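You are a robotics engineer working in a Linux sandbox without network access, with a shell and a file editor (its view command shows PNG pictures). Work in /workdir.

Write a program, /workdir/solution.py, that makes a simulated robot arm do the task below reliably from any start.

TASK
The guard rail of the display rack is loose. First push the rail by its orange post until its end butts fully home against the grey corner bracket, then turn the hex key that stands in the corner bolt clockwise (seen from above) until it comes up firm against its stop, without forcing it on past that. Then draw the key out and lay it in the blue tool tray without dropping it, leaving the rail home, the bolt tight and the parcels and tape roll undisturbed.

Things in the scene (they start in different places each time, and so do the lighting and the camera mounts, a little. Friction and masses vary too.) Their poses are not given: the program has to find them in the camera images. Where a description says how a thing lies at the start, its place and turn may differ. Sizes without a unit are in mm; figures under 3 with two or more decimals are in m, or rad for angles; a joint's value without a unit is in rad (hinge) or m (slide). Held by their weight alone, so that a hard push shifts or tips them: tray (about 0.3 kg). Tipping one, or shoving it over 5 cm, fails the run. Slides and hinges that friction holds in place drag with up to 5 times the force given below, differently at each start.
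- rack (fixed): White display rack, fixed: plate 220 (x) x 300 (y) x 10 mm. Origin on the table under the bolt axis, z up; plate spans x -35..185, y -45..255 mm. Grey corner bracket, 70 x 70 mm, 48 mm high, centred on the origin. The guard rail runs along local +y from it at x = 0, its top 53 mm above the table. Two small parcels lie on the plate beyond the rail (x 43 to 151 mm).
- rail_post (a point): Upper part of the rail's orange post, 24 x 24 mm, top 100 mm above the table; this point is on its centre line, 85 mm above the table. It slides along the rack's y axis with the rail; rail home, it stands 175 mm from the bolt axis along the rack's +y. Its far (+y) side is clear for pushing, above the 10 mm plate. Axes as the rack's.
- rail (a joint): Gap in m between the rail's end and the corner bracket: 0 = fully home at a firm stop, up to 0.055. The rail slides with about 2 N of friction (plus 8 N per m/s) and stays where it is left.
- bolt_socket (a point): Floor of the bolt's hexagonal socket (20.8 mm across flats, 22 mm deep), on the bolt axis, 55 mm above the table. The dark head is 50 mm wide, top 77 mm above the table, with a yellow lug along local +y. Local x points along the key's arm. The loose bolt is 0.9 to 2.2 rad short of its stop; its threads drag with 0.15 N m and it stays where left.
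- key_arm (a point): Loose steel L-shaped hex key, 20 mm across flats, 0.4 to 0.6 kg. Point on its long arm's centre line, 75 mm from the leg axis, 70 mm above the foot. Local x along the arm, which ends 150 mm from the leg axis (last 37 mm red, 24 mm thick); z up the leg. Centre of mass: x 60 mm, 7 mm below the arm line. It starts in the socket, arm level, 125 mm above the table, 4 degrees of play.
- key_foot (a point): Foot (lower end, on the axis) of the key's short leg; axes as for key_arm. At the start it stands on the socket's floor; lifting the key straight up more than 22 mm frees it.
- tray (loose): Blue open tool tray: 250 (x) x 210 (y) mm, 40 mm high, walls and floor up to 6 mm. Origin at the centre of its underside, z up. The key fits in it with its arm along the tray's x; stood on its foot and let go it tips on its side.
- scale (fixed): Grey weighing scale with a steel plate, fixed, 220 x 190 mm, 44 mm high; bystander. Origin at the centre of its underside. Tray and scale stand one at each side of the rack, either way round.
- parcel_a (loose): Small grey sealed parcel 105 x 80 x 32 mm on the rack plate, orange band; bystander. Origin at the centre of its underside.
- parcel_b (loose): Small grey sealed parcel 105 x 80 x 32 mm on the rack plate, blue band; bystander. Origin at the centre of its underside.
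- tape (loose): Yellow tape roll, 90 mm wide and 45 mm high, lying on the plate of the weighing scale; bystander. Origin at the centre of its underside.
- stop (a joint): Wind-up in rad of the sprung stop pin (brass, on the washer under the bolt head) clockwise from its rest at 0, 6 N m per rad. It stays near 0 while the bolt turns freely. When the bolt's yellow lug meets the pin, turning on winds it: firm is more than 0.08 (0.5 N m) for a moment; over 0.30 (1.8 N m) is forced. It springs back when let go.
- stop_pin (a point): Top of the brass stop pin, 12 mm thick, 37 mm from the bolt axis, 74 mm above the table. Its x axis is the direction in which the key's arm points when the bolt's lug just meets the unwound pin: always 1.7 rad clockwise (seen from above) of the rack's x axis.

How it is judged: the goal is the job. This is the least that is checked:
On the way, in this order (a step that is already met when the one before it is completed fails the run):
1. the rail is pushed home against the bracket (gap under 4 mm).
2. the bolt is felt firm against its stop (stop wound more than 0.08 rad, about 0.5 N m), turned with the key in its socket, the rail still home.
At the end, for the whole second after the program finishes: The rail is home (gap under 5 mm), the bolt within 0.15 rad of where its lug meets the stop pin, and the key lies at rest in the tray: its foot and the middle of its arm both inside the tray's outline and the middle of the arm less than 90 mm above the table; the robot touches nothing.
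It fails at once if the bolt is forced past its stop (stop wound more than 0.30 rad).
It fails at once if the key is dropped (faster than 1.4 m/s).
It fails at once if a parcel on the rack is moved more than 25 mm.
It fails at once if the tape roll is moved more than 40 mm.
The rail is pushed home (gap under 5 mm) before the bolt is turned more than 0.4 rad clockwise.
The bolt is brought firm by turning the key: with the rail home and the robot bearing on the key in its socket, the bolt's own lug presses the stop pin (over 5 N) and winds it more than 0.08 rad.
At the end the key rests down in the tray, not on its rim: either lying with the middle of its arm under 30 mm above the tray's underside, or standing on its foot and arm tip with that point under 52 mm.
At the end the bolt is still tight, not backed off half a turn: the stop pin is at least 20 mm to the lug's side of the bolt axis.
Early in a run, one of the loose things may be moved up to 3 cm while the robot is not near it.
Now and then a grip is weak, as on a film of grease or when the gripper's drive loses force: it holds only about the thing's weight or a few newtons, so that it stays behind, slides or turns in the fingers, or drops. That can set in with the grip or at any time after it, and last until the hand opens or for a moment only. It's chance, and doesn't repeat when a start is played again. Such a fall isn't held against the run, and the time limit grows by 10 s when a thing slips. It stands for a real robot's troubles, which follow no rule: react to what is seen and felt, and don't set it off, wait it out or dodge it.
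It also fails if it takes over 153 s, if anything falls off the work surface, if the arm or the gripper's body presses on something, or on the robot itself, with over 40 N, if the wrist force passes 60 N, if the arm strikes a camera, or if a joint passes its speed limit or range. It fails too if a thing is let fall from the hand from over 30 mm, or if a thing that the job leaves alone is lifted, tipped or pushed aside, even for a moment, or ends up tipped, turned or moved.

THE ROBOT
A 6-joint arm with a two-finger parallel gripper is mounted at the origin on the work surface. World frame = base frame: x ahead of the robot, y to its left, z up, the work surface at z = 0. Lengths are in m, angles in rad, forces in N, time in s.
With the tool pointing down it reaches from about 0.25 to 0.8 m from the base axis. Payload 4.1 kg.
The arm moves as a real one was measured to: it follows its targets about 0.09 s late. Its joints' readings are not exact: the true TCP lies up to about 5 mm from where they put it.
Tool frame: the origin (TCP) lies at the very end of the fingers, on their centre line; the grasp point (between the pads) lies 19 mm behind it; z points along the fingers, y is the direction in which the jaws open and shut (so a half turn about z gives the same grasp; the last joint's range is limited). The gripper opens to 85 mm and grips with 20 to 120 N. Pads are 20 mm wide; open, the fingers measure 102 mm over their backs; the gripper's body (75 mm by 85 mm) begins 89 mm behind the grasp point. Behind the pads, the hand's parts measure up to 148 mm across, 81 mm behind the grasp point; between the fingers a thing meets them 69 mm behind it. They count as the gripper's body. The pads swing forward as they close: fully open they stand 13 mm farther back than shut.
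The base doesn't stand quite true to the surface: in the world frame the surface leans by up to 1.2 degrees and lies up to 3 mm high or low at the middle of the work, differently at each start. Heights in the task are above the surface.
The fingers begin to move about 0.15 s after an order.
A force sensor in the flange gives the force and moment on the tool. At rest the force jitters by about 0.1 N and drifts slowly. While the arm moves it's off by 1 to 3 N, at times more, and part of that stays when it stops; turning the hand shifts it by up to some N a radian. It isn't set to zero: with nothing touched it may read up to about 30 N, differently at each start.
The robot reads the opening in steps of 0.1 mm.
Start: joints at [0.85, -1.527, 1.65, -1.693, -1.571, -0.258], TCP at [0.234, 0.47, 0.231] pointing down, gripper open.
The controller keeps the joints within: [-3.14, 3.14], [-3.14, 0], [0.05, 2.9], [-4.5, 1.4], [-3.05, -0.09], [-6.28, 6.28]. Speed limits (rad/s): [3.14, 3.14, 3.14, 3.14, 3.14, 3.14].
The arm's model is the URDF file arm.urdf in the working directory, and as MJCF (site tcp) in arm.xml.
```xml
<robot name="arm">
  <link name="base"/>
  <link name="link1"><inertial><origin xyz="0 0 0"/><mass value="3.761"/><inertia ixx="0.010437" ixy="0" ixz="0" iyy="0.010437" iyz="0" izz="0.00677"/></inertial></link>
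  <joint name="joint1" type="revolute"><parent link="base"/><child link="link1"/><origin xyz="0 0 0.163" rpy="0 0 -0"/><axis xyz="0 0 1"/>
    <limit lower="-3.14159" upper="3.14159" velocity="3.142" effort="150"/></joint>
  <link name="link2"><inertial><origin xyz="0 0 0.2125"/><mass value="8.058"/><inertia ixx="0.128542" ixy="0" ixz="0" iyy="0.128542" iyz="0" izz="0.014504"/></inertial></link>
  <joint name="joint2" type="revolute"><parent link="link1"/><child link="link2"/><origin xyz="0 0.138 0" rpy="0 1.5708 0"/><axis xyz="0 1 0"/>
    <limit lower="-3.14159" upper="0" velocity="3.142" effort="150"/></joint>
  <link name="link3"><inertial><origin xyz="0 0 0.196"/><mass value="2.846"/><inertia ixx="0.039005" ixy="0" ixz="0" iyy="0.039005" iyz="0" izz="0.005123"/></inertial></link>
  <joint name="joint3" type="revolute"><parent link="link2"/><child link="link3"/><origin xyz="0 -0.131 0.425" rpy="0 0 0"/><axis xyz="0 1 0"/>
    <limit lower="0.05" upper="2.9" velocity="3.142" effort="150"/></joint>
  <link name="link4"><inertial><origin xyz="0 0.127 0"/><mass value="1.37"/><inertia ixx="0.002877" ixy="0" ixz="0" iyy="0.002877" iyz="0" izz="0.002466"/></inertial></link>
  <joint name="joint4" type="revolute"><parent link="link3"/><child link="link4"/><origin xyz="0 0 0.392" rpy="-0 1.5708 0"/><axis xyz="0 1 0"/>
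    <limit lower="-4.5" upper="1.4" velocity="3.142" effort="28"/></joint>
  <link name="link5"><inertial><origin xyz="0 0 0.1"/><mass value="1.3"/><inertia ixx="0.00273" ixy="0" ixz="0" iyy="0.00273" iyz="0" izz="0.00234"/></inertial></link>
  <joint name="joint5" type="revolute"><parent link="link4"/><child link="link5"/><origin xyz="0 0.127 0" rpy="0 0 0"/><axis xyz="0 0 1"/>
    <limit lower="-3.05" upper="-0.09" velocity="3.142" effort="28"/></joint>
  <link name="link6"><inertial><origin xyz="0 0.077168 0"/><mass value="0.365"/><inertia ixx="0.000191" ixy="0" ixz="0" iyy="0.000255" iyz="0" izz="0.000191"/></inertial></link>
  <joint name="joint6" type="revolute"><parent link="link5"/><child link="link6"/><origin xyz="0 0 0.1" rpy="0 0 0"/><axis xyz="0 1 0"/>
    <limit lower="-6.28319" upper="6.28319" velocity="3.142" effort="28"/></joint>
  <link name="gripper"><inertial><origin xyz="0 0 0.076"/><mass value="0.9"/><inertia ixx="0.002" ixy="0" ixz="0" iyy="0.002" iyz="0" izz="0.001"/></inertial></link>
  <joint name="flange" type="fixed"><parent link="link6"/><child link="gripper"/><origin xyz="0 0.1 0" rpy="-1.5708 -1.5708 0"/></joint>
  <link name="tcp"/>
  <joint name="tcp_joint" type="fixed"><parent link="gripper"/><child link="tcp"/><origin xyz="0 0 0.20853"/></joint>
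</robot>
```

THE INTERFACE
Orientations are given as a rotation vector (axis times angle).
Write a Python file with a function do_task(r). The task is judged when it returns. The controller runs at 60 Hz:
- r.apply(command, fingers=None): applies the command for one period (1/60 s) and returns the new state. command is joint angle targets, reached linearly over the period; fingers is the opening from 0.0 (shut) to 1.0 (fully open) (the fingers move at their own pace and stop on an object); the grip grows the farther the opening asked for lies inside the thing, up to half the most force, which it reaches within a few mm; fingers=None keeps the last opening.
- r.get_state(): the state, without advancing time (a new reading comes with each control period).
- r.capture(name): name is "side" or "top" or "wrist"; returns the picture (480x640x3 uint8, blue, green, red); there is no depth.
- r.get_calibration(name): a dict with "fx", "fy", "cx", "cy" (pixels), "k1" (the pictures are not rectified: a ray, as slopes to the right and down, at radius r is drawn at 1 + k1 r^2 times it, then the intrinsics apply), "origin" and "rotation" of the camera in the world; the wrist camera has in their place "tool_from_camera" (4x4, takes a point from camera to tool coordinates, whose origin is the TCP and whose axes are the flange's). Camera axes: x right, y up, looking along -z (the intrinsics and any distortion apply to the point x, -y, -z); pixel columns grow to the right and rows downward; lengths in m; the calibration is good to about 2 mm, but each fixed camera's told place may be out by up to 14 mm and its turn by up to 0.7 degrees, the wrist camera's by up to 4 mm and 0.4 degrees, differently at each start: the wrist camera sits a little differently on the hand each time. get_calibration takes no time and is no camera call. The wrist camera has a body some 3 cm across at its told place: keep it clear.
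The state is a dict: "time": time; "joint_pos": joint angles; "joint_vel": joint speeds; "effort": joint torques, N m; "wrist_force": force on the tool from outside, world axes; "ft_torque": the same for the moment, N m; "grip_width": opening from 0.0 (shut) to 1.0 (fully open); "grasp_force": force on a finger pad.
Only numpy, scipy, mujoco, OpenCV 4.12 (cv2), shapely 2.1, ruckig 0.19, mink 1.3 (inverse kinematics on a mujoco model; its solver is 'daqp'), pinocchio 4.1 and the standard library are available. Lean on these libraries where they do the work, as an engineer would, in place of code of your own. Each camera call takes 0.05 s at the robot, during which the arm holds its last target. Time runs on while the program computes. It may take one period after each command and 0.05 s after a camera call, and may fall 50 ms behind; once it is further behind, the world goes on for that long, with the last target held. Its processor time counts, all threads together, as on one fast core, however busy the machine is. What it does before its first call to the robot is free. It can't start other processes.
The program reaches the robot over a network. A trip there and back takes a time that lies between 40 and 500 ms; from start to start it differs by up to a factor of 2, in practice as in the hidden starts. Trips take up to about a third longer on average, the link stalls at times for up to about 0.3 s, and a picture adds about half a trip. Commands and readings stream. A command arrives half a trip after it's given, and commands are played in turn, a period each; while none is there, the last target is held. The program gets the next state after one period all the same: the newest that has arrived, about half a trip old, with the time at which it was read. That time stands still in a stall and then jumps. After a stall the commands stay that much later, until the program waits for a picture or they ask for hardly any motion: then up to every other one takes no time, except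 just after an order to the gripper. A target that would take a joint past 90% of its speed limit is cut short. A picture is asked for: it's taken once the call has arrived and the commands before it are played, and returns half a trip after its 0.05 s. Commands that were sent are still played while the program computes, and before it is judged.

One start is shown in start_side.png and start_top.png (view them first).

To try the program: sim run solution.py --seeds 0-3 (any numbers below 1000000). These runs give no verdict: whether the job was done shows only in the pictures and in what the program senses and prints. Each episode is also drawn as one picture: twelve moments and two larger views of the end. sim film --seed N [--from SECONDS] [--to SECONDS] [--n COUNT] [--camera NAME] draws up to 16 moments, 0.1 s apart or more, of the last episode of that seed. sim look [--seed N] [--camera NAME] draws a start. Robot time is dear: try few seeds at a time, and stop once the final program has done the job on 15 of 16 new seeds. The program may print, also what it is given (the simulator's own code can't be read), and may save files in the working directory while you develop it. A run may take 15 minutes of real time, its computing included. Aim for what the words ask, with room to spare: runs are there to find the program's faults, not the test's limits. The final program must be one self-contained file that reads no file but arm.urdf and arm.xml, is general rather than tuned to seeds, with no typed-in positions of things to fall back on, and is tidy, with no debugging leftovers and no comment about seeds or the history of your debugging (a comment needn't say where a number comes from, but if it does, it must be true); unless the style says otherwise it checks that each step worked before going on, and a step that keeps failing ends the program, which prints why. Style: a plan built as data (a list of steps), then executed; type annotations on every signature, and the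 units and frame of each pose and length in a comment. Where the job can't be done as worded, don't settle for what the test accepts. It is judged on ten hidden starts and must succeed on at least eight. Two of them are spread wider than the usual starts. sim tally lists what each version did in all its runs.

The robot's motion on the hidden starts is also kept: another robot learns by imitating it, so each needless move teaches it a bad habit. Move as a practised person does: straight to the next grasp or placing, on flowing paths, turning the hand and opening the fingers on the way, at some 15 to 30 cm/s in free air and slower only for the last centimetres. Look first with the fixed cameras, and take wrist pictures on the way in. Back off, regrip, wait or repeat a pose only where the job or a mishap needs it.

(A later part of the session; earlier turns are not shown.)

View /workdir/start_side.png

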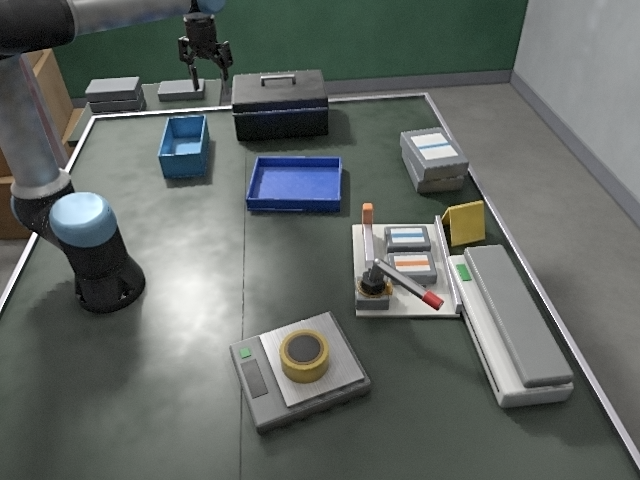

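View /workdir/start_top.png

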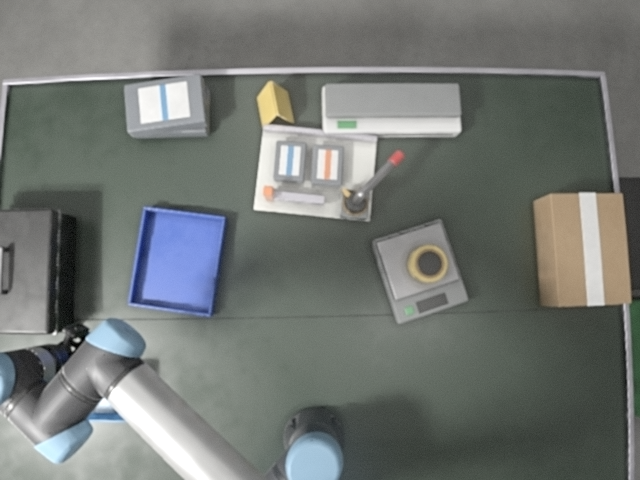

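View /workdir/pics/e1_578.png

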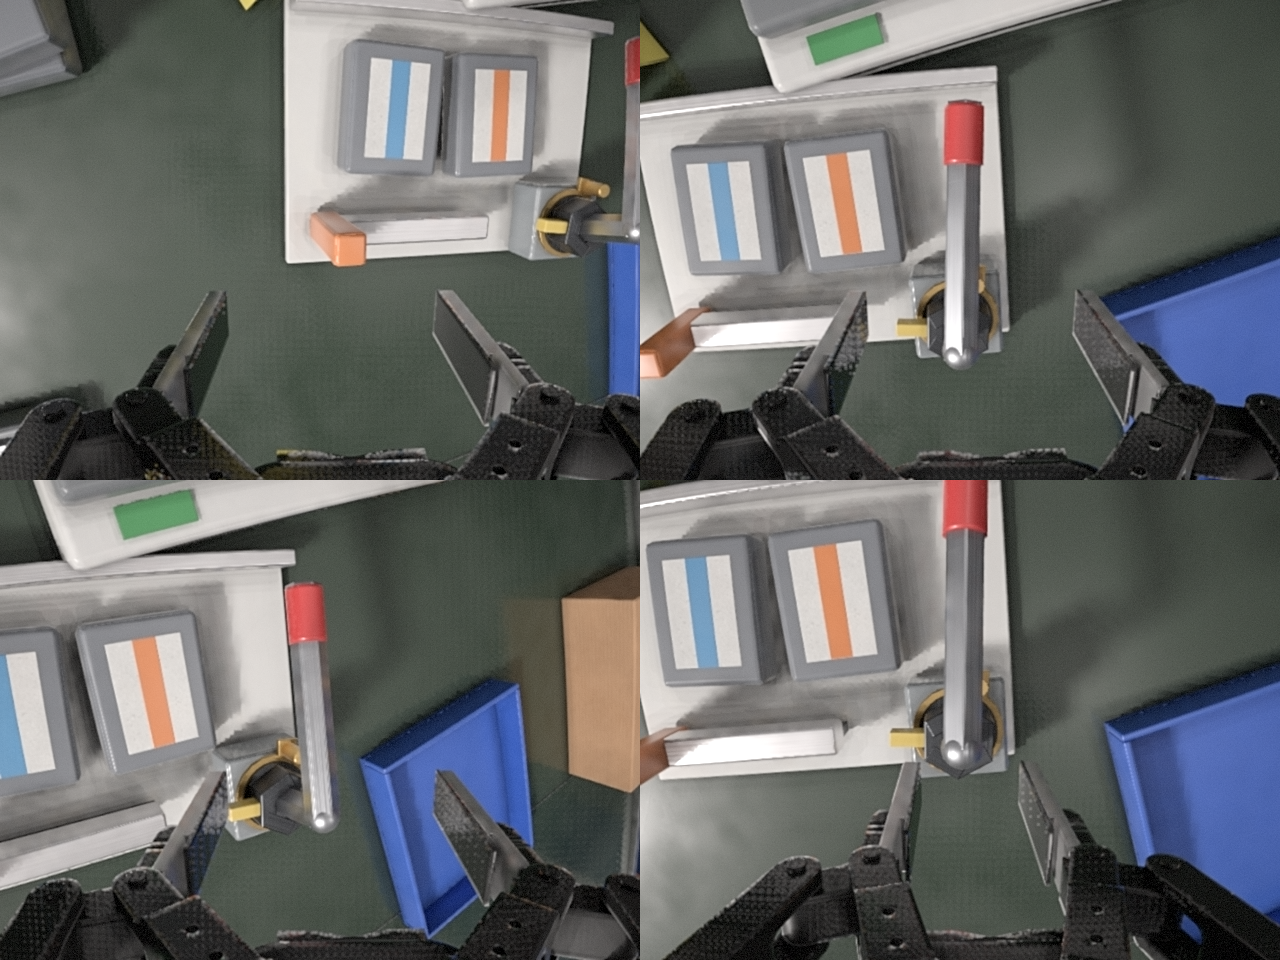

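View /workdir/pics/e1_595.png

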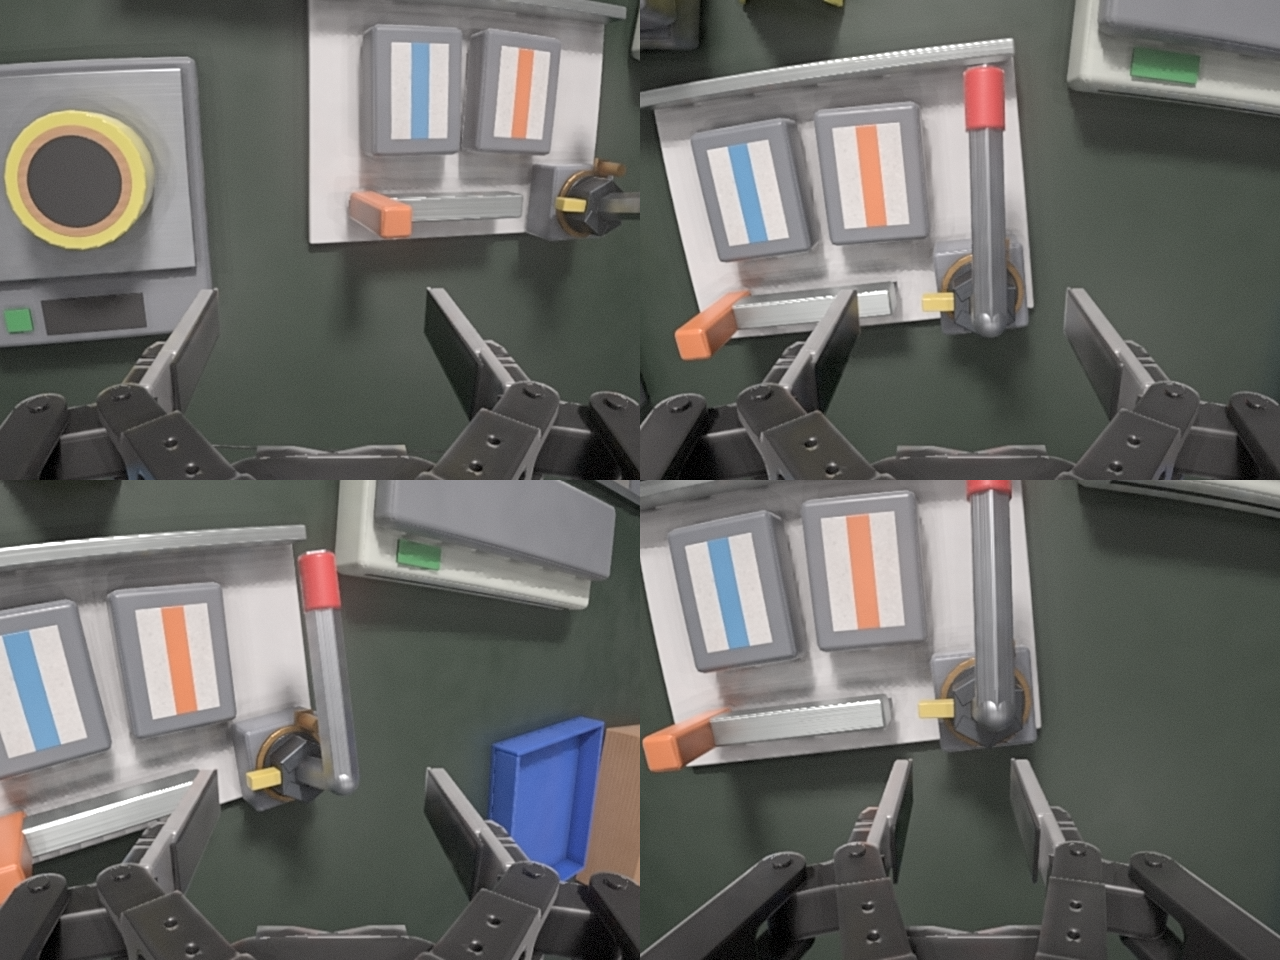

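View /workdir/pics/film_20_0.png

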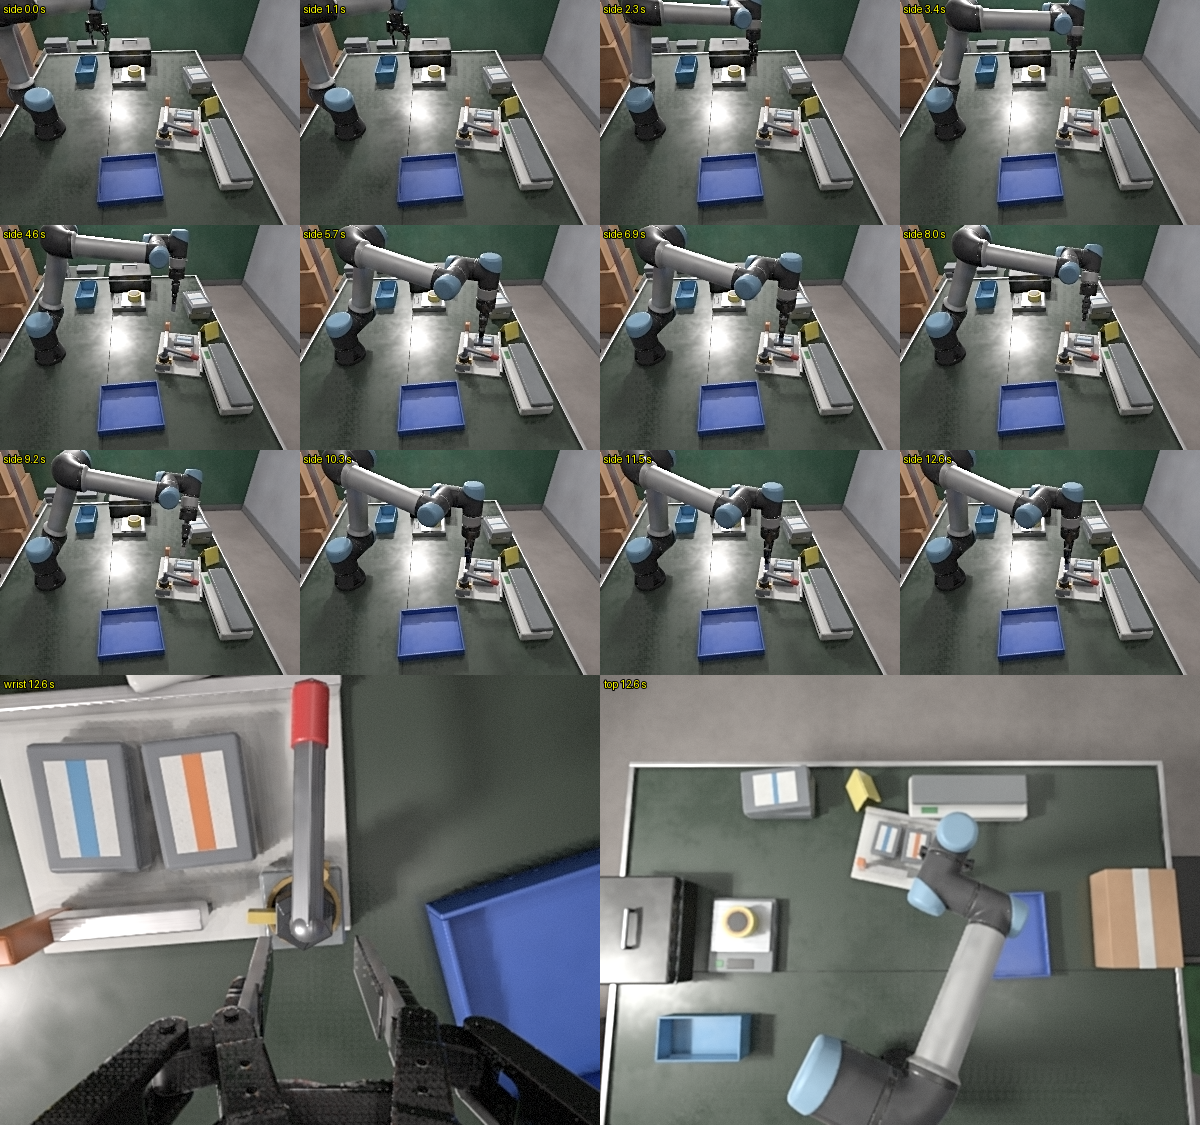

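```bash
cd /workdir; cat > t.py <<'E'
from lib0 import *
D=[pickle.load(open(f'data/s{i}.pkl','rb')) for i in range(18)]
cam=Cam(D[0]['cwrist'],np.eye(4))
def gm(im):
    f=cv2.GaussianBlur(im.astype(np.float32),(0,0),.7);g=np.sqrt((cv2.Sobel(f,-1,1,0)**2+cv2.Sobel(f,-1,0,1)**2).sum(2));return np.minimum(g,120)
G=[gm(d['wrist']) for d in D]
outs=[]
for sl in ((slice(280,400),slice(150,250)),(slice(280,400),slice(410,510))):
    t=G[1][sl].copy()
    for it in range(3):
        sh=[];cr=[]
        for g,d in zip(G,D):
            W=g[sl[0].start-20:sl[0].stop+20,sl[1].start-20:sl[1].stop+20]
            r=cv2.matchTemplate(W,t,cv2.TM_CCOEFF_NORMED);y,x=np.unravel_index(r.argmax(),r.shape);sh.append((x-20,y-20))
        m=np.mean(sh,0) 
        t=np.mean([cv2.getRectSubPix(g,(100,120),(sl[1].start+49.5+s[0]-m[0],sl[0].start+59.5+s[1]-m[1])) for g,s in zip(G,sh)],0)
        t=np.mean([cv2.getRectSubPix(g,(100,120),(sl[1].start+49.5+s[0]-m[0]*1,sl[0].start+59.5+s[1]-m[1]*1)) for g,s in zip(G,sh)],0).astype(np.float32)
    print(sh,m)
    o=cv2.cvtColor(cv2.resize((t*2).astype(np.uint8),None,fx=8,fy=8,interpolation=cv2.INTER_CUBIC),8)
    for s in(1,-1):
      for x in(-.011,.011):
        for y in(.0425,.05):
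          for z in(-.013,-.0505):
            u=(cam.proj([x,s*y,z])-[sl[1].start,sl[0].start]+.5)*8;cv2.circle(o,tuple(u.astype(int)),4,(0,0,255),-1)
    outs.append(o)
cv2.imwrite('pics/z.png',np.hstack(outs))
E
python t.py
```

View /workdir/pics/z.png

```text
[(np.int64(4), np.int64(5)), (np.int64(-7), np.int64(4)), (np.int64(0), np.int64(-2)), (np.int64(2), np.int64(-8)), (np.int64(3), np.int64(4)), (np.int64(0), np.int64(-3)), (np.int64(2), np.int64(4)), (np.int64(-3), np.int64(0)), (np.int64(-3), np.int64(0)), (np.int64(6), np.int64(-3)), (np.int64(-5), np.int64(2)), (np.int64(7), np.int64(1)), (np.int64(-1), np.int64(-4)), (np.int64(6), np.int64(0)), (np.int64(5), np.int64(0)), (np.int64(-12), np.int64(1)), (np.int64(-1), np.int64(4)), (np.int64(-4), np.int64(-4))] [-0.05555556  0.05555556]
[(np.int64(3), np.int64(4)), (np.int64(-7), np.int64(3)), (np.int64(2), np.int64(-1)), (np.int64(2), np.int64(-12)), (np.int64(0), np.int64(5)), (np.int64(-2), np.int64(-8)), (np.int64(5), np.int64(1)), (np.int64(-3), np.int64(3)), (np.int64(-2), np.int64(-1)), (np.int64(5), np.int64(-2)), (np.int64(-9), np.int64(2)), (np.int64(2), np.int64(5)), (np.int64(1), np.int64(-3)), (np.int64(7), np.int64(0)), (np.int64(2), np.int64(2)), (np.int64(-8), np.int64(0)), (np.int64(-1), np.int64(6)), (np.int64(2), np.int64(-3))] [-0.05555556  0.05555556]
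```

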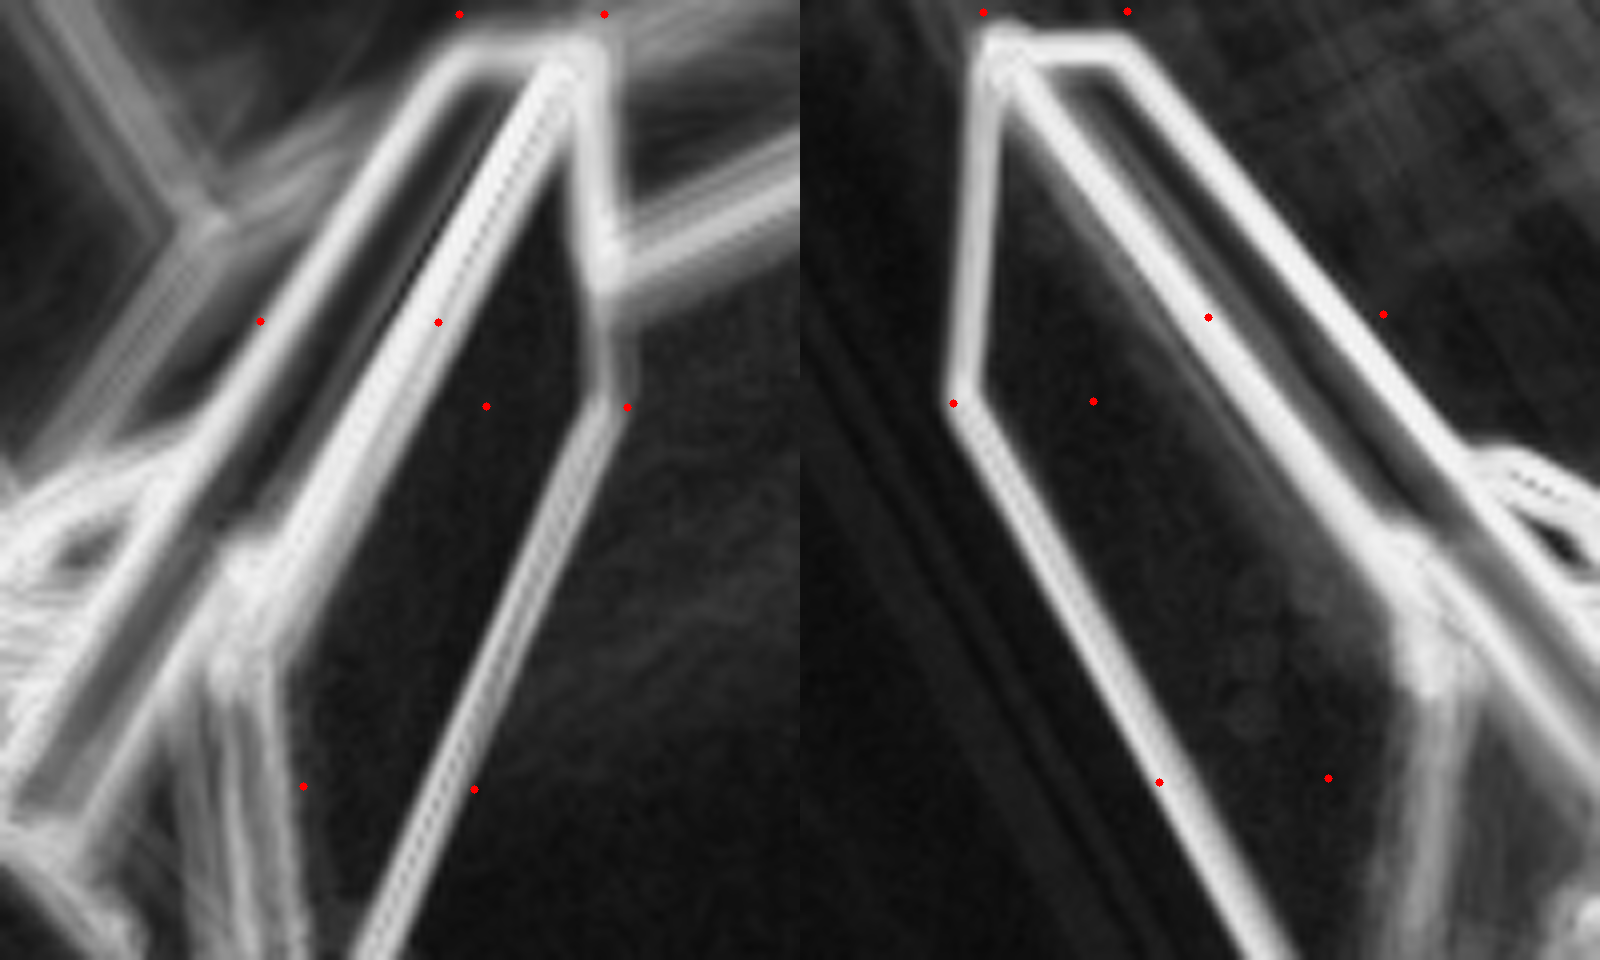

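```bash
cd /workdir; cat > p1_head.py <<'E'
"""Push the guard rail home, tighten the corner bolt with its hex key, lay the key in the tray.

Units are m, rad, N, N m and s; image positions are in pixels. Frames:
  world  the robot's base, z up
  tool   origin at the TCP, z along the fingers, y along the jaws' travel
  rack   origin on the table under the bolt axis, the rail along +y, z up
  key    origin in the bend, x along the long arm, z up the leg
  tray   origin at the centre of its underside, x along its long side, z up
A "frame" is a 4x4 matrix from local to world coordinates. A "pose" is the same as the vector
(x, y, z, yaw, pitch, roll) with Z-Y-X Euler angles. In a hand pose, x, y, z is the TCP, and zero
angles mean fingers straight down with the tool's x along the world's x.
"""
from __future__ import annotations

import itertools
from collections import deque
from dataclasses import dataclass, field
from typing import Any, Callable, Iterator, Sequence

import cv2
import mujoco
import numpy as np
from scipy.optimize import least_squares
from scipy.signal import convolve
from scipy.spatial.transform import Rotation

Array = np.ndarray

# Rack, in m and rad, rack frame.
PLATE_X, PLATE_Y, PLATE_TOP = (-0.035, 0.185), (-0.045, 0.255), 0.010
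POST_HOME_Y, POST_HALF, POST_TOP = 0.175, 0.012, 0.100
HEAD_TOP = 0.077
WASHER_RADIUS, WASHER_Z = 0.033, 0.052
KEY_HEIGHT = 0.125  # of the arm's centre line, key in the socket
SOCKET_DEPTH = 0.022
STOP_ANGLE = -1.7  # heading of the key's arm when the lug meets the pin
STOP_STIFFNESS = 6.0  # N m per rad

# Key, in m, key frame.
KEY_LENGTH, KEY_LEG, KEY_FLATS = 0.150, 0.070, 0.020
SLEEVE_X, SLEEVE_RADIUS = (0.113, 0.150), 0.012
KEY_BALANCE_X = 0.060

# Tray, in m, tray frame.
TRAY_HALF, TRAY_RIM, TRAY_FLOOR = (0.125, 0.105), 0.040, 0.005

# Gripper, in m, tool frame.
FULL_OPENING = 0.085
PAD_HALF_WIDTH, PAD_THICKNESS, PAD_LENGTH = 0.0107, 0.007, 0.0375
PAD_SETBACK = 0.013  # of the fingertips behind the TCP when fully open


class StepFailed(Exception):
    """A step of the plan did not have its intended effect."""


# ---------------------------------------------------------------------------------- geometry

def frame(x: float = 0.0, y: float = 0.0, z: float = 0.0,
          yaw: float = 0.0, pitch: float = 0.0, roll: float = 0.0) -> Array:
    """The frame of a pose (m, rad)."""
    matrix = np.eye(4)
    matrix[:3, :3] = Rotation.from_euler("ZYX", [yaw, pitch, roll]).as_matrix()
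    matrix[:3, 3] = x, y, z
    return matrix


def pose_of(matrix: Array, near_yaw: float = 0.0) -> Array:
    """The pose of a frame, its yaw within half a turn of near_yaw (rad)."""
    yaw, pitch, roll = Rotation.from_matrix(matrix[:3, :3]).as_euler("ZYX")
    return np.array([*matrix[:3, 3], near_yaw + wrap(yaw - near_yaw), pitch, roll])


def wrap(angle: float) -> float:
    """The same direction within -pi..pi (rad)."""
    return (angle + np.pi) % (2 * np.pi) - np.pi


def moved(matrix: Array, points: Any) -> Array:
    """Points (..., 3; m) taken from a frame's local coordinates to its parent's."""
    return np.asarray(points) @ matrix[:3, :3].T + matrix[:3, 3]


def box(xs: Sequence[float], ys: Sequence[float], zs: Sequence[float]) -> Array:
    """Corners of a box between the given bounds (m)."""
    return np.array(list(itertools.product(xs, ys, zs)))


def circle(radius: float, count: int = 24) -> Array:
    """Points on a circle (m) about the origin in the plane z = 0."""
    angles = np.linspace(0, 2 * np.pi, count, endpoint=False)
    return radius * np.c_[np.cos(angles), np.sin(angles), np.zeros(count)]


FINGERS_DOWN = frame(roll=np.pi)  # the tool frame within the frame of a hand pose

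E
cat > p2_vis.py <<'E'

# ------------------------------------------------------------------------------------ vision

class View:
    """One picture with the camera that took it."""

    def __init__(self, image: Array, calibration: dict[str, Any], camera: Array) -> None:
        """camera is the camera's frame in the coordinates that the view is to work in."""
        self.camera = camera
        self.focal = np.array([calibration["fx"], calibration["fy"]])
        self.centre = np.array([calibration["cx"], calibration["cy"]])
        self.k1 = calibration["k1"]
        self.hidden = np.zeros(image.shape[:2], np.float32)  # 1 where the hand blocks the view
        blue, green, red = cv2.split(cv2.GaussianBlur(image.astype(np.float32), (0, 0), 0.7))
        self.channels = {
            "light": (blue + green + red) / 3,
            "warm": red - blue,
            "red": red - green - 1.5 * np.abs(green - blue),
            "orange": 2 * np.minimum(red - green, 2 * (green - blue)) - np.maximum(green - blue, 0),
            "blue": blue - green - 0.7 * np.maximum(green - red, 0),
        }

    def project(self, points: Array) -> Array:
        """Pixels of points (..., 3; m)."""
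        local = (points - self.camera[:3, 3]) @ self.camera[:3, :3]
        slopes = local[..., :2] * [1, -1] / np.maximum(-local[..., 2:], 1e-3)
        squared = np.minimum(np.sum(slopes ** 2, -1, keepdims=True), 1.5)
        return self.centre + self.focal * slopes * (1 + self.k1 * squared)

    def on_level(self, pixels: Array, height: float) -> Array:
        """Points (..., 3; m) at z = height that are seen at the pixels (..., 2)."""
        drawn = (pixels - self.centre) / self.focal
        slopes = drawn
        for _ in range(8):
            slopes = drawn / (1 + self.k1 * np.sum(slopes ** 2, -1, keepdims=True))
        rays = np.concatenate([slopes * [1, -1], -np.ones_like(slopes[..., :1])], -1)
        rays = rays @ self.camera[:3, :3].T
        return self.camera[:3, 3] + rays * (height - self.camera[2, 3]) / rays[..., 2:]

    def read(self, channel: str, pixels: Array) -> Array:
        """A channel's values at pixels (rows, columns, 2)."""
        return cv2.remap(self.channels[channel], pixels.astype(np.float32), None,
                         cv2.INTER_LINEAR, borderMode=cv2.BORDER_REPLICATE)

    def sees(self, pixels: Array) -> Array:
        """Which of the pixels (n, 2) lie in the picture and are not behind the hand."""
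        return cv2.remap(self.hidden, pixels[None].astype(np.float32), None, cv2.INTER_NEAREST,
                         borderMode=cv2.BORDER_CONSTANT, borderValue=1)[0] == 0

    def blobs(self, channel: str, level: float, min_pixels: int) -> list[Array]:
        """Pixels (n, 2) of each patch in which the channel is above level, largest first."""
        mask = ((self.channels[channel] > level) & (self.hidden == 0)).astype(np.uint8)
        _, labels, stats, _ = cv2.connectedComponentsWithStats(mask)
        areas = stats[:, cv2.CC_STAT_AREA]
        return [np.argwhere(labels == i)[:, ::-1].astype(float)
                for i in np.argsort(-areas) if i > 0 and areas[i] >= min_pixels]


@dataclass(frozen=True)
class Part:
    """A convex part whose outline can be matched to a picture."""
    corners: Array  # m, in the part's own frame
    place: Callable[[Array], Array]  # from the fitted parameters to the part's frame
    channel: str  # the channel that drops from inside the outline to outside
    usable: Callable[[Array], Array] = lambda points: np.ones(len(points), bool)
    either_way: bool = False  # the channel may as well rise at the outline


def outline(view: View, part: Part, params: Array) -> tuple[Array, Array, Array]:
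    """Visible samples of a part's outline: points (m, part frame), pixels, outward normals."""
    placed = part.place(params)
    pixels = view.project(moved(placed, part.corners))
    hull = cv2.convexHull(pixels.astype(np.float32), returnPoints=False).ravel()
    points, normals = [], []
    for a, b in zip(hull, np.roll(hull, -1)):
        along = pixels[b] - pixels[a]
        length = np.linalg.norm(along)
        count = int(np.clip(length / 4, 1, 40))
        shares = (np.arange(count)[:, None] + 0.5) / count
        points.append(part.corners[a] + shares * (part.corners[b] - part.corners[a]))
        normals.append(np.tile([along[1], -along[0]], (count, 1)) / max(length, 1e-6))
    points, normals = np.vstack(points), np.vstack(normals)
    pixels = view.project(moved(placed, points))
    keep = part.usable(points) & view.sees(pixels)
    return points[keep], pixels[keep], normals[keep]


def edge_strength(view: View, part: Part, pixels: Array, normals: Array, half: float) -> Array:
    """The drop of the part's channel across pixels (n, m, 2), from -half to +half along normals."""
    step = half * normals[:, None]
    drop = view.read(part.channel, pixels - step) - view.read(part.channel, pixels + step)
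    return np.abs(drop) if part.either_way else drop


def fit_outlines(view: View, parts: Sequence[Part], guess: Array, spread: Array,
                 search: int) -> tuple[Array, list[float]]:
    """Parameters that lay the parts' outlines on the picture's edges.

    guess and spread are the parameters' prior mean and standard deviation; search is how far
    (pixels) the outlines may lie from the guess. Also returns the matched share of each outline.
    """
    stride = 1 + search // 12
    offsets = np.arange(-search, search + 1, stride)
    shifts = np.array(list(itertools.product(offsets, offsets)), float)
    votes = np.zeros(len(shifts))
    for part in parts:
        _, pixels, normals = outline(view, part, guess)
        if len(pixels):
            strength = edge_strength(view, part, pixels[:, None] + shifts, normals, stride + 0.5)
            votes += np.clip(strength, 0, 25).sum(0) / np.sqrt(len(pixels))
    shift = shifts[votes.argmax()]

    params, matched = guess, [0.0] * len(parts)
    for reach in (2 + 2 * stride, 1 + 2 * stride, 3, 2):  # pixels
        steps = np.arange(-reach, reach + 0.1, 0.25)
        matches = []
        for index, part in enumerate(parts):
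            points, pixels, normals = outline(view, part, params)
            if not len(points):
                continue
            across = (pixels + shift)[:, None] + steps[:, None] * normals[:, None]
            strength = edge_strength(view, part, across, normals, 0.75)
            best, rows = strength.argmax(1), np.arange(len(points))
            good = (strength[rows, best] > 5) & (best > 0) & (best < len(steps) - 1)
            matches.append((part, points[good], across[rows, best][good], normals[good]))
            matched[index] = float(np.mean(good & (np.abs(steps[best]) < 1.3)))

        def residuals(scaled: Array) -> Array:
            trial = guess + scaled * spread
            misses = np.concatenate([[]] + [
                np.sum((view.project(moved(part.place(trial), points)) - edges) * normals, 1)
                for part, points, edges, normals in matches])
            soft = reach / 4  # pixels beyond which a miss counts as an outlier
            return np.r_[0.6 * np.sign(misses) * soft * np.sqrt(np.log1p((misses / soft) ** 2)), scaled]

        start = (params - guess) / spread
        params = guess + spread * least_squares(residuals, start, max_nfev=8, xtol=1e-3).x
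        shift = np.zeros(2)
    return params, matched


def pad_corners(side: int, opening: float) -> Array:
    """Corners (m, tool frame) of the pad on the +y or -y side at an opening in m."""
    back = finger_setback(opening)
    return box((-PAD_HALF_WIDTH, PAD_HALF_WIDTH),
               (side * opening / 2, side * (opening / 2 + PAD_THICKNESS)),
               (-back, -back - PAD_LENGTH))


def finger_setback(opening: float) -> float:
    """How far (m) the fingertips stand behind the TCP at an opening in m."""
    return PAD_SETBACK * (opening / FULL_OPENING) ** 2.5


def wrist_camera_shift(image: Array, calibration: dict[str, Any]) -> Array:
    """True minus told place (m, tool frame) of the wrist camera, from the fully open pads in view."""
    view = View(image, calibration, np.asarray(calibration["tool_from_camera"]))
    pads = [Part(pad_corners(side, FULL_OPENING), lambda shift: frame(*-shift), "light",
                 lambda points: points[:, 2] > -PAD_SETBACK - 0.8 * PAD_LENGTH, either_way=True)
            for side in (1, -1)]
    shift, matched = fit_outlines(view, pads, np.zeros(3), np.full(3, 0.003), 16)
    return shift if min(matched) > 0.4 else np.zeros(3)


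@dataclass(frozen=True)
class Rack:
    """The rack and what moves on it."""
    pose: Array  # world frame
    gap: float  # m, between the rail's end and the bracket
    key_angle: float  # rad, heading of the key's arm in the rack frame

    def at(self, *pose: float) -> Array:
        """A pose in the rack frame, as a pose in the world frame."""
        return pose_of(frame(*self.pose) @ frame(*pose), self.pose[3] + (pose[3] if len(pose) > 3 else 0))


SLEEVE = np.vstack([circle(SLEEVE_RADIUS, 12)[:, [2, 0, 1]] + [x, 0, 0] for x in SLEEVE_X])

# The parameters are the rack's pose, the gap, the key's angle, and the key's tilt in its socket.
RACK_PARTS = (
    Part(box(PLATE_X, PLATE_Y, (0.6 * PLATE_TOP, PLATE_TOP)), lambda p: frame(*p[:6]), "light",
         lambda points: (points[:, 0] < 0.15) & (np.hypot(points[:, 0], points[:, 1]) > 0.06)),
    Part(box((-POST_HALF, POST_HALF), (-POST_HALF, POST_HALF), (0.05, POST_TOP - 0.001)),
         lambda p: frame(*p[:6]) @ frame(y=POST_HOME_Y + p[6]), "warm",
         lambda points: points[:, 2] > 0.06),
    Part(SLEEVE + [0, 0, KEY_LEG],
         lambda p: frame(*p[:6]) @ frame(0, 0, KEY_HEIGHT - KEY_LEG, p[7], p[8]), "red"),
    Part(circle(WASHER_RADIUS, 48) + [0, 0, WASHER_Z], lambda p: frame(*p[:6]), "warm"),
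)


def fit_rack(view: View, guess: Rack, spread: Sequence[float], search: int) -> tuple[Rack, list[float]]:
    """The rack refined in a view, and the matched share of plate, post, sleeve and washer.

    spread is the guess's uncertainty in (place m, height m, yaw rad, lean rad, gap m, key angle rad).
    """
    place, height, yaw, lean, gap, angle = spread
    params, matched = fit_outlines(
        view, RACK_PARTS, np.r_[guess.pose, guess.gap, guess.key_angle, 0.02],
        np.array([place, place, height, yaw, lean, lean, gap, angle, 0.015]), search)
    return Rack(params[:6], params[6], params[7]), matched


def find_rack(view: View) -> Rack:
    """The rack in the top view: a red sleeve and an orange post that fit a dark head on a white plate."""
    headings = np.arange(-np.pi, np.pi, 0.03)
    arms = np.c_[np.cos(headings), np.sin(headings), np.zeros_like(headings)]
    inside = np.array([(x, y, PLATE_TOP) for x in np.linspace(0.04, 0.15, 6) for y in (-0.03, 0.24)]
                      + [(-0.022, y, PLATE_TOP) for y in np.linspace(0.06, 0.24, 6)])
    outside = inside + np.array([(0, -0.035, 0), (0, 0.035, 0)] * 6 + [(-0.035, 0, 0)] * 6)
    samples = (inside, outside, circle(0.019, 12) + [0, 0, HEAD_TOP])
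    best_score, best = 0.0, None
    for red, orange in itertools.product(view.blobs("red", 25, 20)[:4], view.blobs("orange", 35, 15)[:12]):
        sleeve = view.on_level(red.mean(0), KEY_HEIGHT)
        post = view.on_level(orange.mean(0), POST_TOP)
        if np.ptp(view.on_level(orange, POST_TOP), axis=0).max() > 5 * POST_HALF:
            continue
        for heading, bolt in zip(headings, sleeve - np.mean(SLEEVE_X) * arms):
            dx, dy, _ = post - bolt
            gap = np.hypot(dx, dy) - POST_HOME_Y
            if not -0.012 < gap < 0.070:
                continue
            yaw = np.arctan2(-dx, dy)
            rack = frame(bolt[0], bolt[1], 0, yaw)
            plate, table, head = (view.read("light", view.project(moved(rack, points))[None]).mean()
                                  for points in samples)
            score = 2 * plate - table - head
            if score > best_score:
                best_score, best = score, Rack(pose_of(rack), gap, wrap(heading - yaw))
    if best is None:
        raise StepFailed("no rack with key and post in the top view")
    rack, matched = fit_rack(view, best, (0.01, 0.002, 0.08, 0.002, 0.01, 0.08), 3)
    if matched[0] < 0.4:
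        raise StepFailed("the rack's plate is not where its key and post suggest")
    return rack


TRAY_PART = Part(box((-TRAY_HALF[0], TRAY_HALF[0]), (-TRAY_HALF[1], TRAY_HALF[1]), (0, TRAY_RIM)),
                 lambda p: frame(*p), "blue")


def find_tray(view: View) -> Array:
    """The tray's pose (world frame) in the top view: the deep blue patch of its size."""
    for patch in view.blobs("blue", 15, 2000):
        rim = view.on_level(cv2.convexHull(patch.astype(np.float32))[:, 0], TRAY_RIM)
        (x, y), (length, width), degrees = cv2.minAreaRect(rim[:, :2].astype(np.float32))
        if length < width:
            length, width, degrees = width, length, degrees + 90
        if np.allclose([length / 2, width / 2], TRAY_HALF, atol=0.02):
            guess = np.array([x, y, 0, wrap(2 * np.radians(degrees)) / 2, 0, 0])
            return fit_outlines(view, [TRAY_PART], guess, np.array([0.01, 0.01, 0.002, 0.05, 0.002, 0.002]), 4)[0]
    raise StepFailed("no blue tray in the top view")

E
cat > dev.py <<'E'
import pickle,time,sys,glob
exec(open('p1_head.py').read()+open('p2_vis.py').read())
np.set_printoptions(precision=4,suppress=True,linewidth=170)
from lib0 import fk
def topview(im,c):
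    T=np.eye(4);T[:3,:3]=Rotation.from_rotvec(c['rotation']).as_matrix();T[:3,3]=c['origin'];return View(im,c,T)
def draw(im,view,parts,p,k=2):
    o=cv2.resize(im,None,fx=k,fy=k,interpolation=cv2.INTER_CUBIC)
    for pt in parts:
        for u in outline(view,pt,p)[1]: cv2.circle(o,tuple(np.round((u+.5)*k-.5).astype(int)),1,(0,255,0),-1)
    return o
E
cat > t.py <<'E'
exec(open('dev.py').read().replace('from __future__ import annotations',''))
for i in range(18):
    d=pickle.load(open(f'data/s{i}.pkl','rb'));t=time.process_time();v=topview(d['top'],d['ctop']);r=find_rack(v);t1=time.process_time()-t
    print(i,r.pose,round(r.gap,4),round(r.key_angle,3),np.array(fit_rack(v,r,(0.01, 0.002, 0.08, 0.002, 0.01, 0.08), 3)[1]).round(2),find_tray(v)[[0,1,3]],wrist_camera_shift(d['wrist'],d['cwrist'])*1000,round(t1,2))
outs=[]
for f,i in(('578',0),('595',1)):
    e=pickle.load(open(f'data/e1_{f}.pkl','rb'));d=pickle.load(open(f'data/s{i}.pkl','rb'));r0=find_rack(topview(d['top'],d['ctop']))
    sh=wrist_camera_shift(e['sh'][0][0],e['c']);print([wrist_camera_shift(s[0],e['c'])*1000 for s in e['sh'][:3]])
    for im,q,g in e['sh']:
        v=View(im,e['c'],fk(q)@frame(*sh)@e['c']['tool_from_camera']);t=time.process_time()
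        r,m=fit_rack(v,r0,(.015,.005,.03,.012,.008,.04),40);print(r,np.round(m,2),time.process_time()-t)
        outs.append(draw(im,v,RACK_PARTS,np.r_[r.pose,r.gap,r.key_angle,.02]))
cv2.imwrite('pics/z.png',np.vstack([np.hstack([outs[0][:700,400:],outs[1][100:800,:880]]),np.hstack([outs[4][:700,400:],outs[5][100:800,:880]])]))
E
python t.py
```

View /workdir/pics/z.png

```text
0 [ 0.5748 -0.115   0.0003 -0.2218 -0.0001  0.0001] 0.0495 -0.092 [1.   0.67 0.56 0.62] [ 0.408  -0.3203  0.025 ] [ 2.1168 -0.8519  3.6571] 0.5
1 [ 0.5931  0.0336  0.0002  0.1966 -0.      0.0001] 0.0327 -0.084 [1.   0.83 0.5  0.73] [ 0.4432 -0.3908  0.1429] [2.2043 2.6336 1.7088] 0.4
2 [ 0.5179 -0.0651  0.0003  0.0371 -0.0001  0.0001] 0.0258 0.175 [1.   0.67 0.61 0.5 ] [0.4205 0.4335 0.1131] [0.0858 0.414  3.378 ] 0.46
3 [ 0.5743 -0.0675  0.0002 -0.1086 -0.0001  0.0001] 0.0241 -0.738 [0.96 0.67 0.67 0.62] [ 0.4175 -0.2923  0.0435] [-2.3941 -0.7428  0.5505] 0.46
4 [ 0.4895 -0.2055  0.0003 -0.179  -0.0001  0.0001] 0.0411 -0.442 [0.94 1.   0.72 0.6 ] [ 0.5122  0.3705 -0.058 ] [ 3.2603 -0.2842  1.4098] 0.43
5 [ 0.575  -0.0922 -0.0002 -0.1928 -0.     -0.0001] 0.0412 0.36 [1.   0.67 0.56 0.6 ] [ 0.5087  0.4277 -0.0041] [-0.5714  0.3396 -1.01  ] 0.45
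6 [ 0.4547 -0.0256  0.0005 -0.0455  0.      0.0001] 0.0555 0.078 [0.96 0.83 0.56 0.62] [0.4744 0.421  0.0752] [0. 0. 0.] 0.3
7 [ 0.5208 -0.0567  0.0004  0.1257  0.      0.0001] 0.0498 -0.665 [0.94 0.67 0.61 0.54] [ 0.4277  0.3547 -0.1575] [0.7918 1.3692 4.1406] 0.38
8 [ 0.5329 -0.0377  0.0003 -0.1196 -0.0001  0.0001] 0.0318 0.245 [1.   0.67 0.56 0.58] [ 0.4261 -0.404  -0.1374] [0.5041 1.4925 2.568 ] 0.44
9 [ 0.5947 -0.1079  0.      0.1145 -0.     -0.    ] 0.0482 -0.751 [0.96 0.67 0.67 0.5 ] [ 0.4039 -0.3249  0.1114] [ 0.4289 -1.5499  2.5479] 0.4
10 [ 0.5845 -0.1185  0.0002 -0.1612 -0.      0.0001] 0.0427 -0.239 [0.96 0.67 0.61 0.65] [ 0.3563 -0.3714  0.0057] [2.4698 2.8817 0.5845] 0.44
11 [ 0.4848 -0.1022  0.0002 -0.2018 -0.      0.    ] 0.0281 0.458 [1.   0.67 0.61 0.62] [ 0.5034  0.3821 -0.0401] [ 3.4208 -1.0229  1.0004] 0.33
12 [ 0.501  -0.1232  0.0003 -0.1537 -0.0001  0.0001] 0.0332 0.387 [1.   0.67 0.67 0.62] [ 0.5694  0.3306 -0.1332] [-0.5467  0.4251  3.5879] 0.29
13 [ 0.5954 -0.0536  0.0004 -0.1074 -0.0001  0.0001] 0.0259 0.39 [1.   0.67 0.67 0.56] [0.4631 0.4461 0.0721] [ 0.4912 -1.9783  3.4841] 0.32
14 [ 0.5777 -0.0936  0.0001  0.1694 -0.0001 -0.    ] 0.0425 -0.185 [0.94 0.67 0.72 0.65] [0.3842 0.2951 0.0564] [ 2.2806 -0.7396  2.2013] 0.27
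15 [ 0.5708 -0.0601  0.0003 -0.2021 -0.0001  0.0002] 0.0466 -0.211 [1.   0.67 0.61 0.73] [ 0.364  -0.3271  0.0811] [0. 0. 0.] 0.32
16 [ 0.4492 -0.0635  0.0004 -0.0684  0.      0.0001] 0.0439 -0.734 [0.96 0.67 0.67 0.73] [ 0.4907  0.3576 -0.1094] [2.8735 0.5638 3.2523] 0.33
17 [ 0.5643 -0.113   0.0002 -0.0599 -0.0001  0.0001] 0.0285 0.182 [1.   0.67 0.61 0.6 ] [ 0.3323 -0.3927  0.1259] [0. 0. 0.] 0.31
[array([ 2.6888, -1.1766,  3.6135]), array([ 2.2906, -0.5595,  2.5845]), array([ 2.9543, -0.73  ,  2.6774])]
Rack(pose=array([ 0.5685, -0.1109, -0.0048, -0.2076,  0.0085,  0.0064]), gap=np.float64(0.04921922489720556), key_angle=np.float64(-0.09188774230977315)) [0.95 0.67 0.   0.48] 0.22065817700000068
Rack(pose=array([ 0.5706, -0.1106, -0.0001, -0.2051,  0.006 ,  0.0017]), gap=np.float64(0.051157747899041955), key_angle=np.float64(-0.09403100029031244)) [0.88 0.75 0.32 0.21] 0.38492330400000085
Rack(pose=array([ 0.5679, -0.1127, -0.0055, -0.2006,  0.0025,  0.0053]), gap=np.float64(0.049528724865102194), key_angle=np.float64(-0.09188774230977315)) [0.93 0.   0.   0.44] 0.2607757330000027
Rack(pose=array([ 0.5701, -0.1103, -0.0008, -0.207 ,  0.0002,  0.003 ]), gap=np.float64(0.053390834898761744), key_angle=np.float64(-0.11507338467454957)) [0.92 1.   0.34 0.33] 0.35569646600000127
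[array([2.216 , 2.6923, 1.7763]), array([1.7809, 3.2108, 2.1158]), array([1.7494, 3.1041, 2.3045])]
Rack(pose=array([ 0.6043,  0.0176, -0.0079,  0.2031,  0.0076,  0.0058]), gap=np.float64(0.03579803097442763), key_angle=np.float64(-0.08365657196865493)) [1.   0.52 0.   0.54] 0.3159765609999994
Rack(pose=array([ 0.6043,  0.0194, -0.0052,  0.202 ,  0.007 , -0.0015]), gap=np.float64(0.03343786105922653), key_angle=np.float64(-0.07295516944020755)) [0.85 0.47 0.26 0.38] 0.40514492100000155
Rack(pose=array([ 0.621 ,  0.0271, -0.005 ,  0.1678, -0.0012, -0.0094]), gap=np.float64(0.027575319228778792), key_angle=np.float64(-0.0240237434205171)) [0.43 0.83 0.3  0.12] 0.4090524249999987
Rack(pose=array([ 0.6044,  0.0195, -0.0058,  0.201 ,  0.0092,  0.0005]), gap=np.float64(0.033769782859827846), key_angle=np.float64(-0.08761619103403674)) [0.92 0.5  0.21 0.4 ] 0.41825149199999956
```

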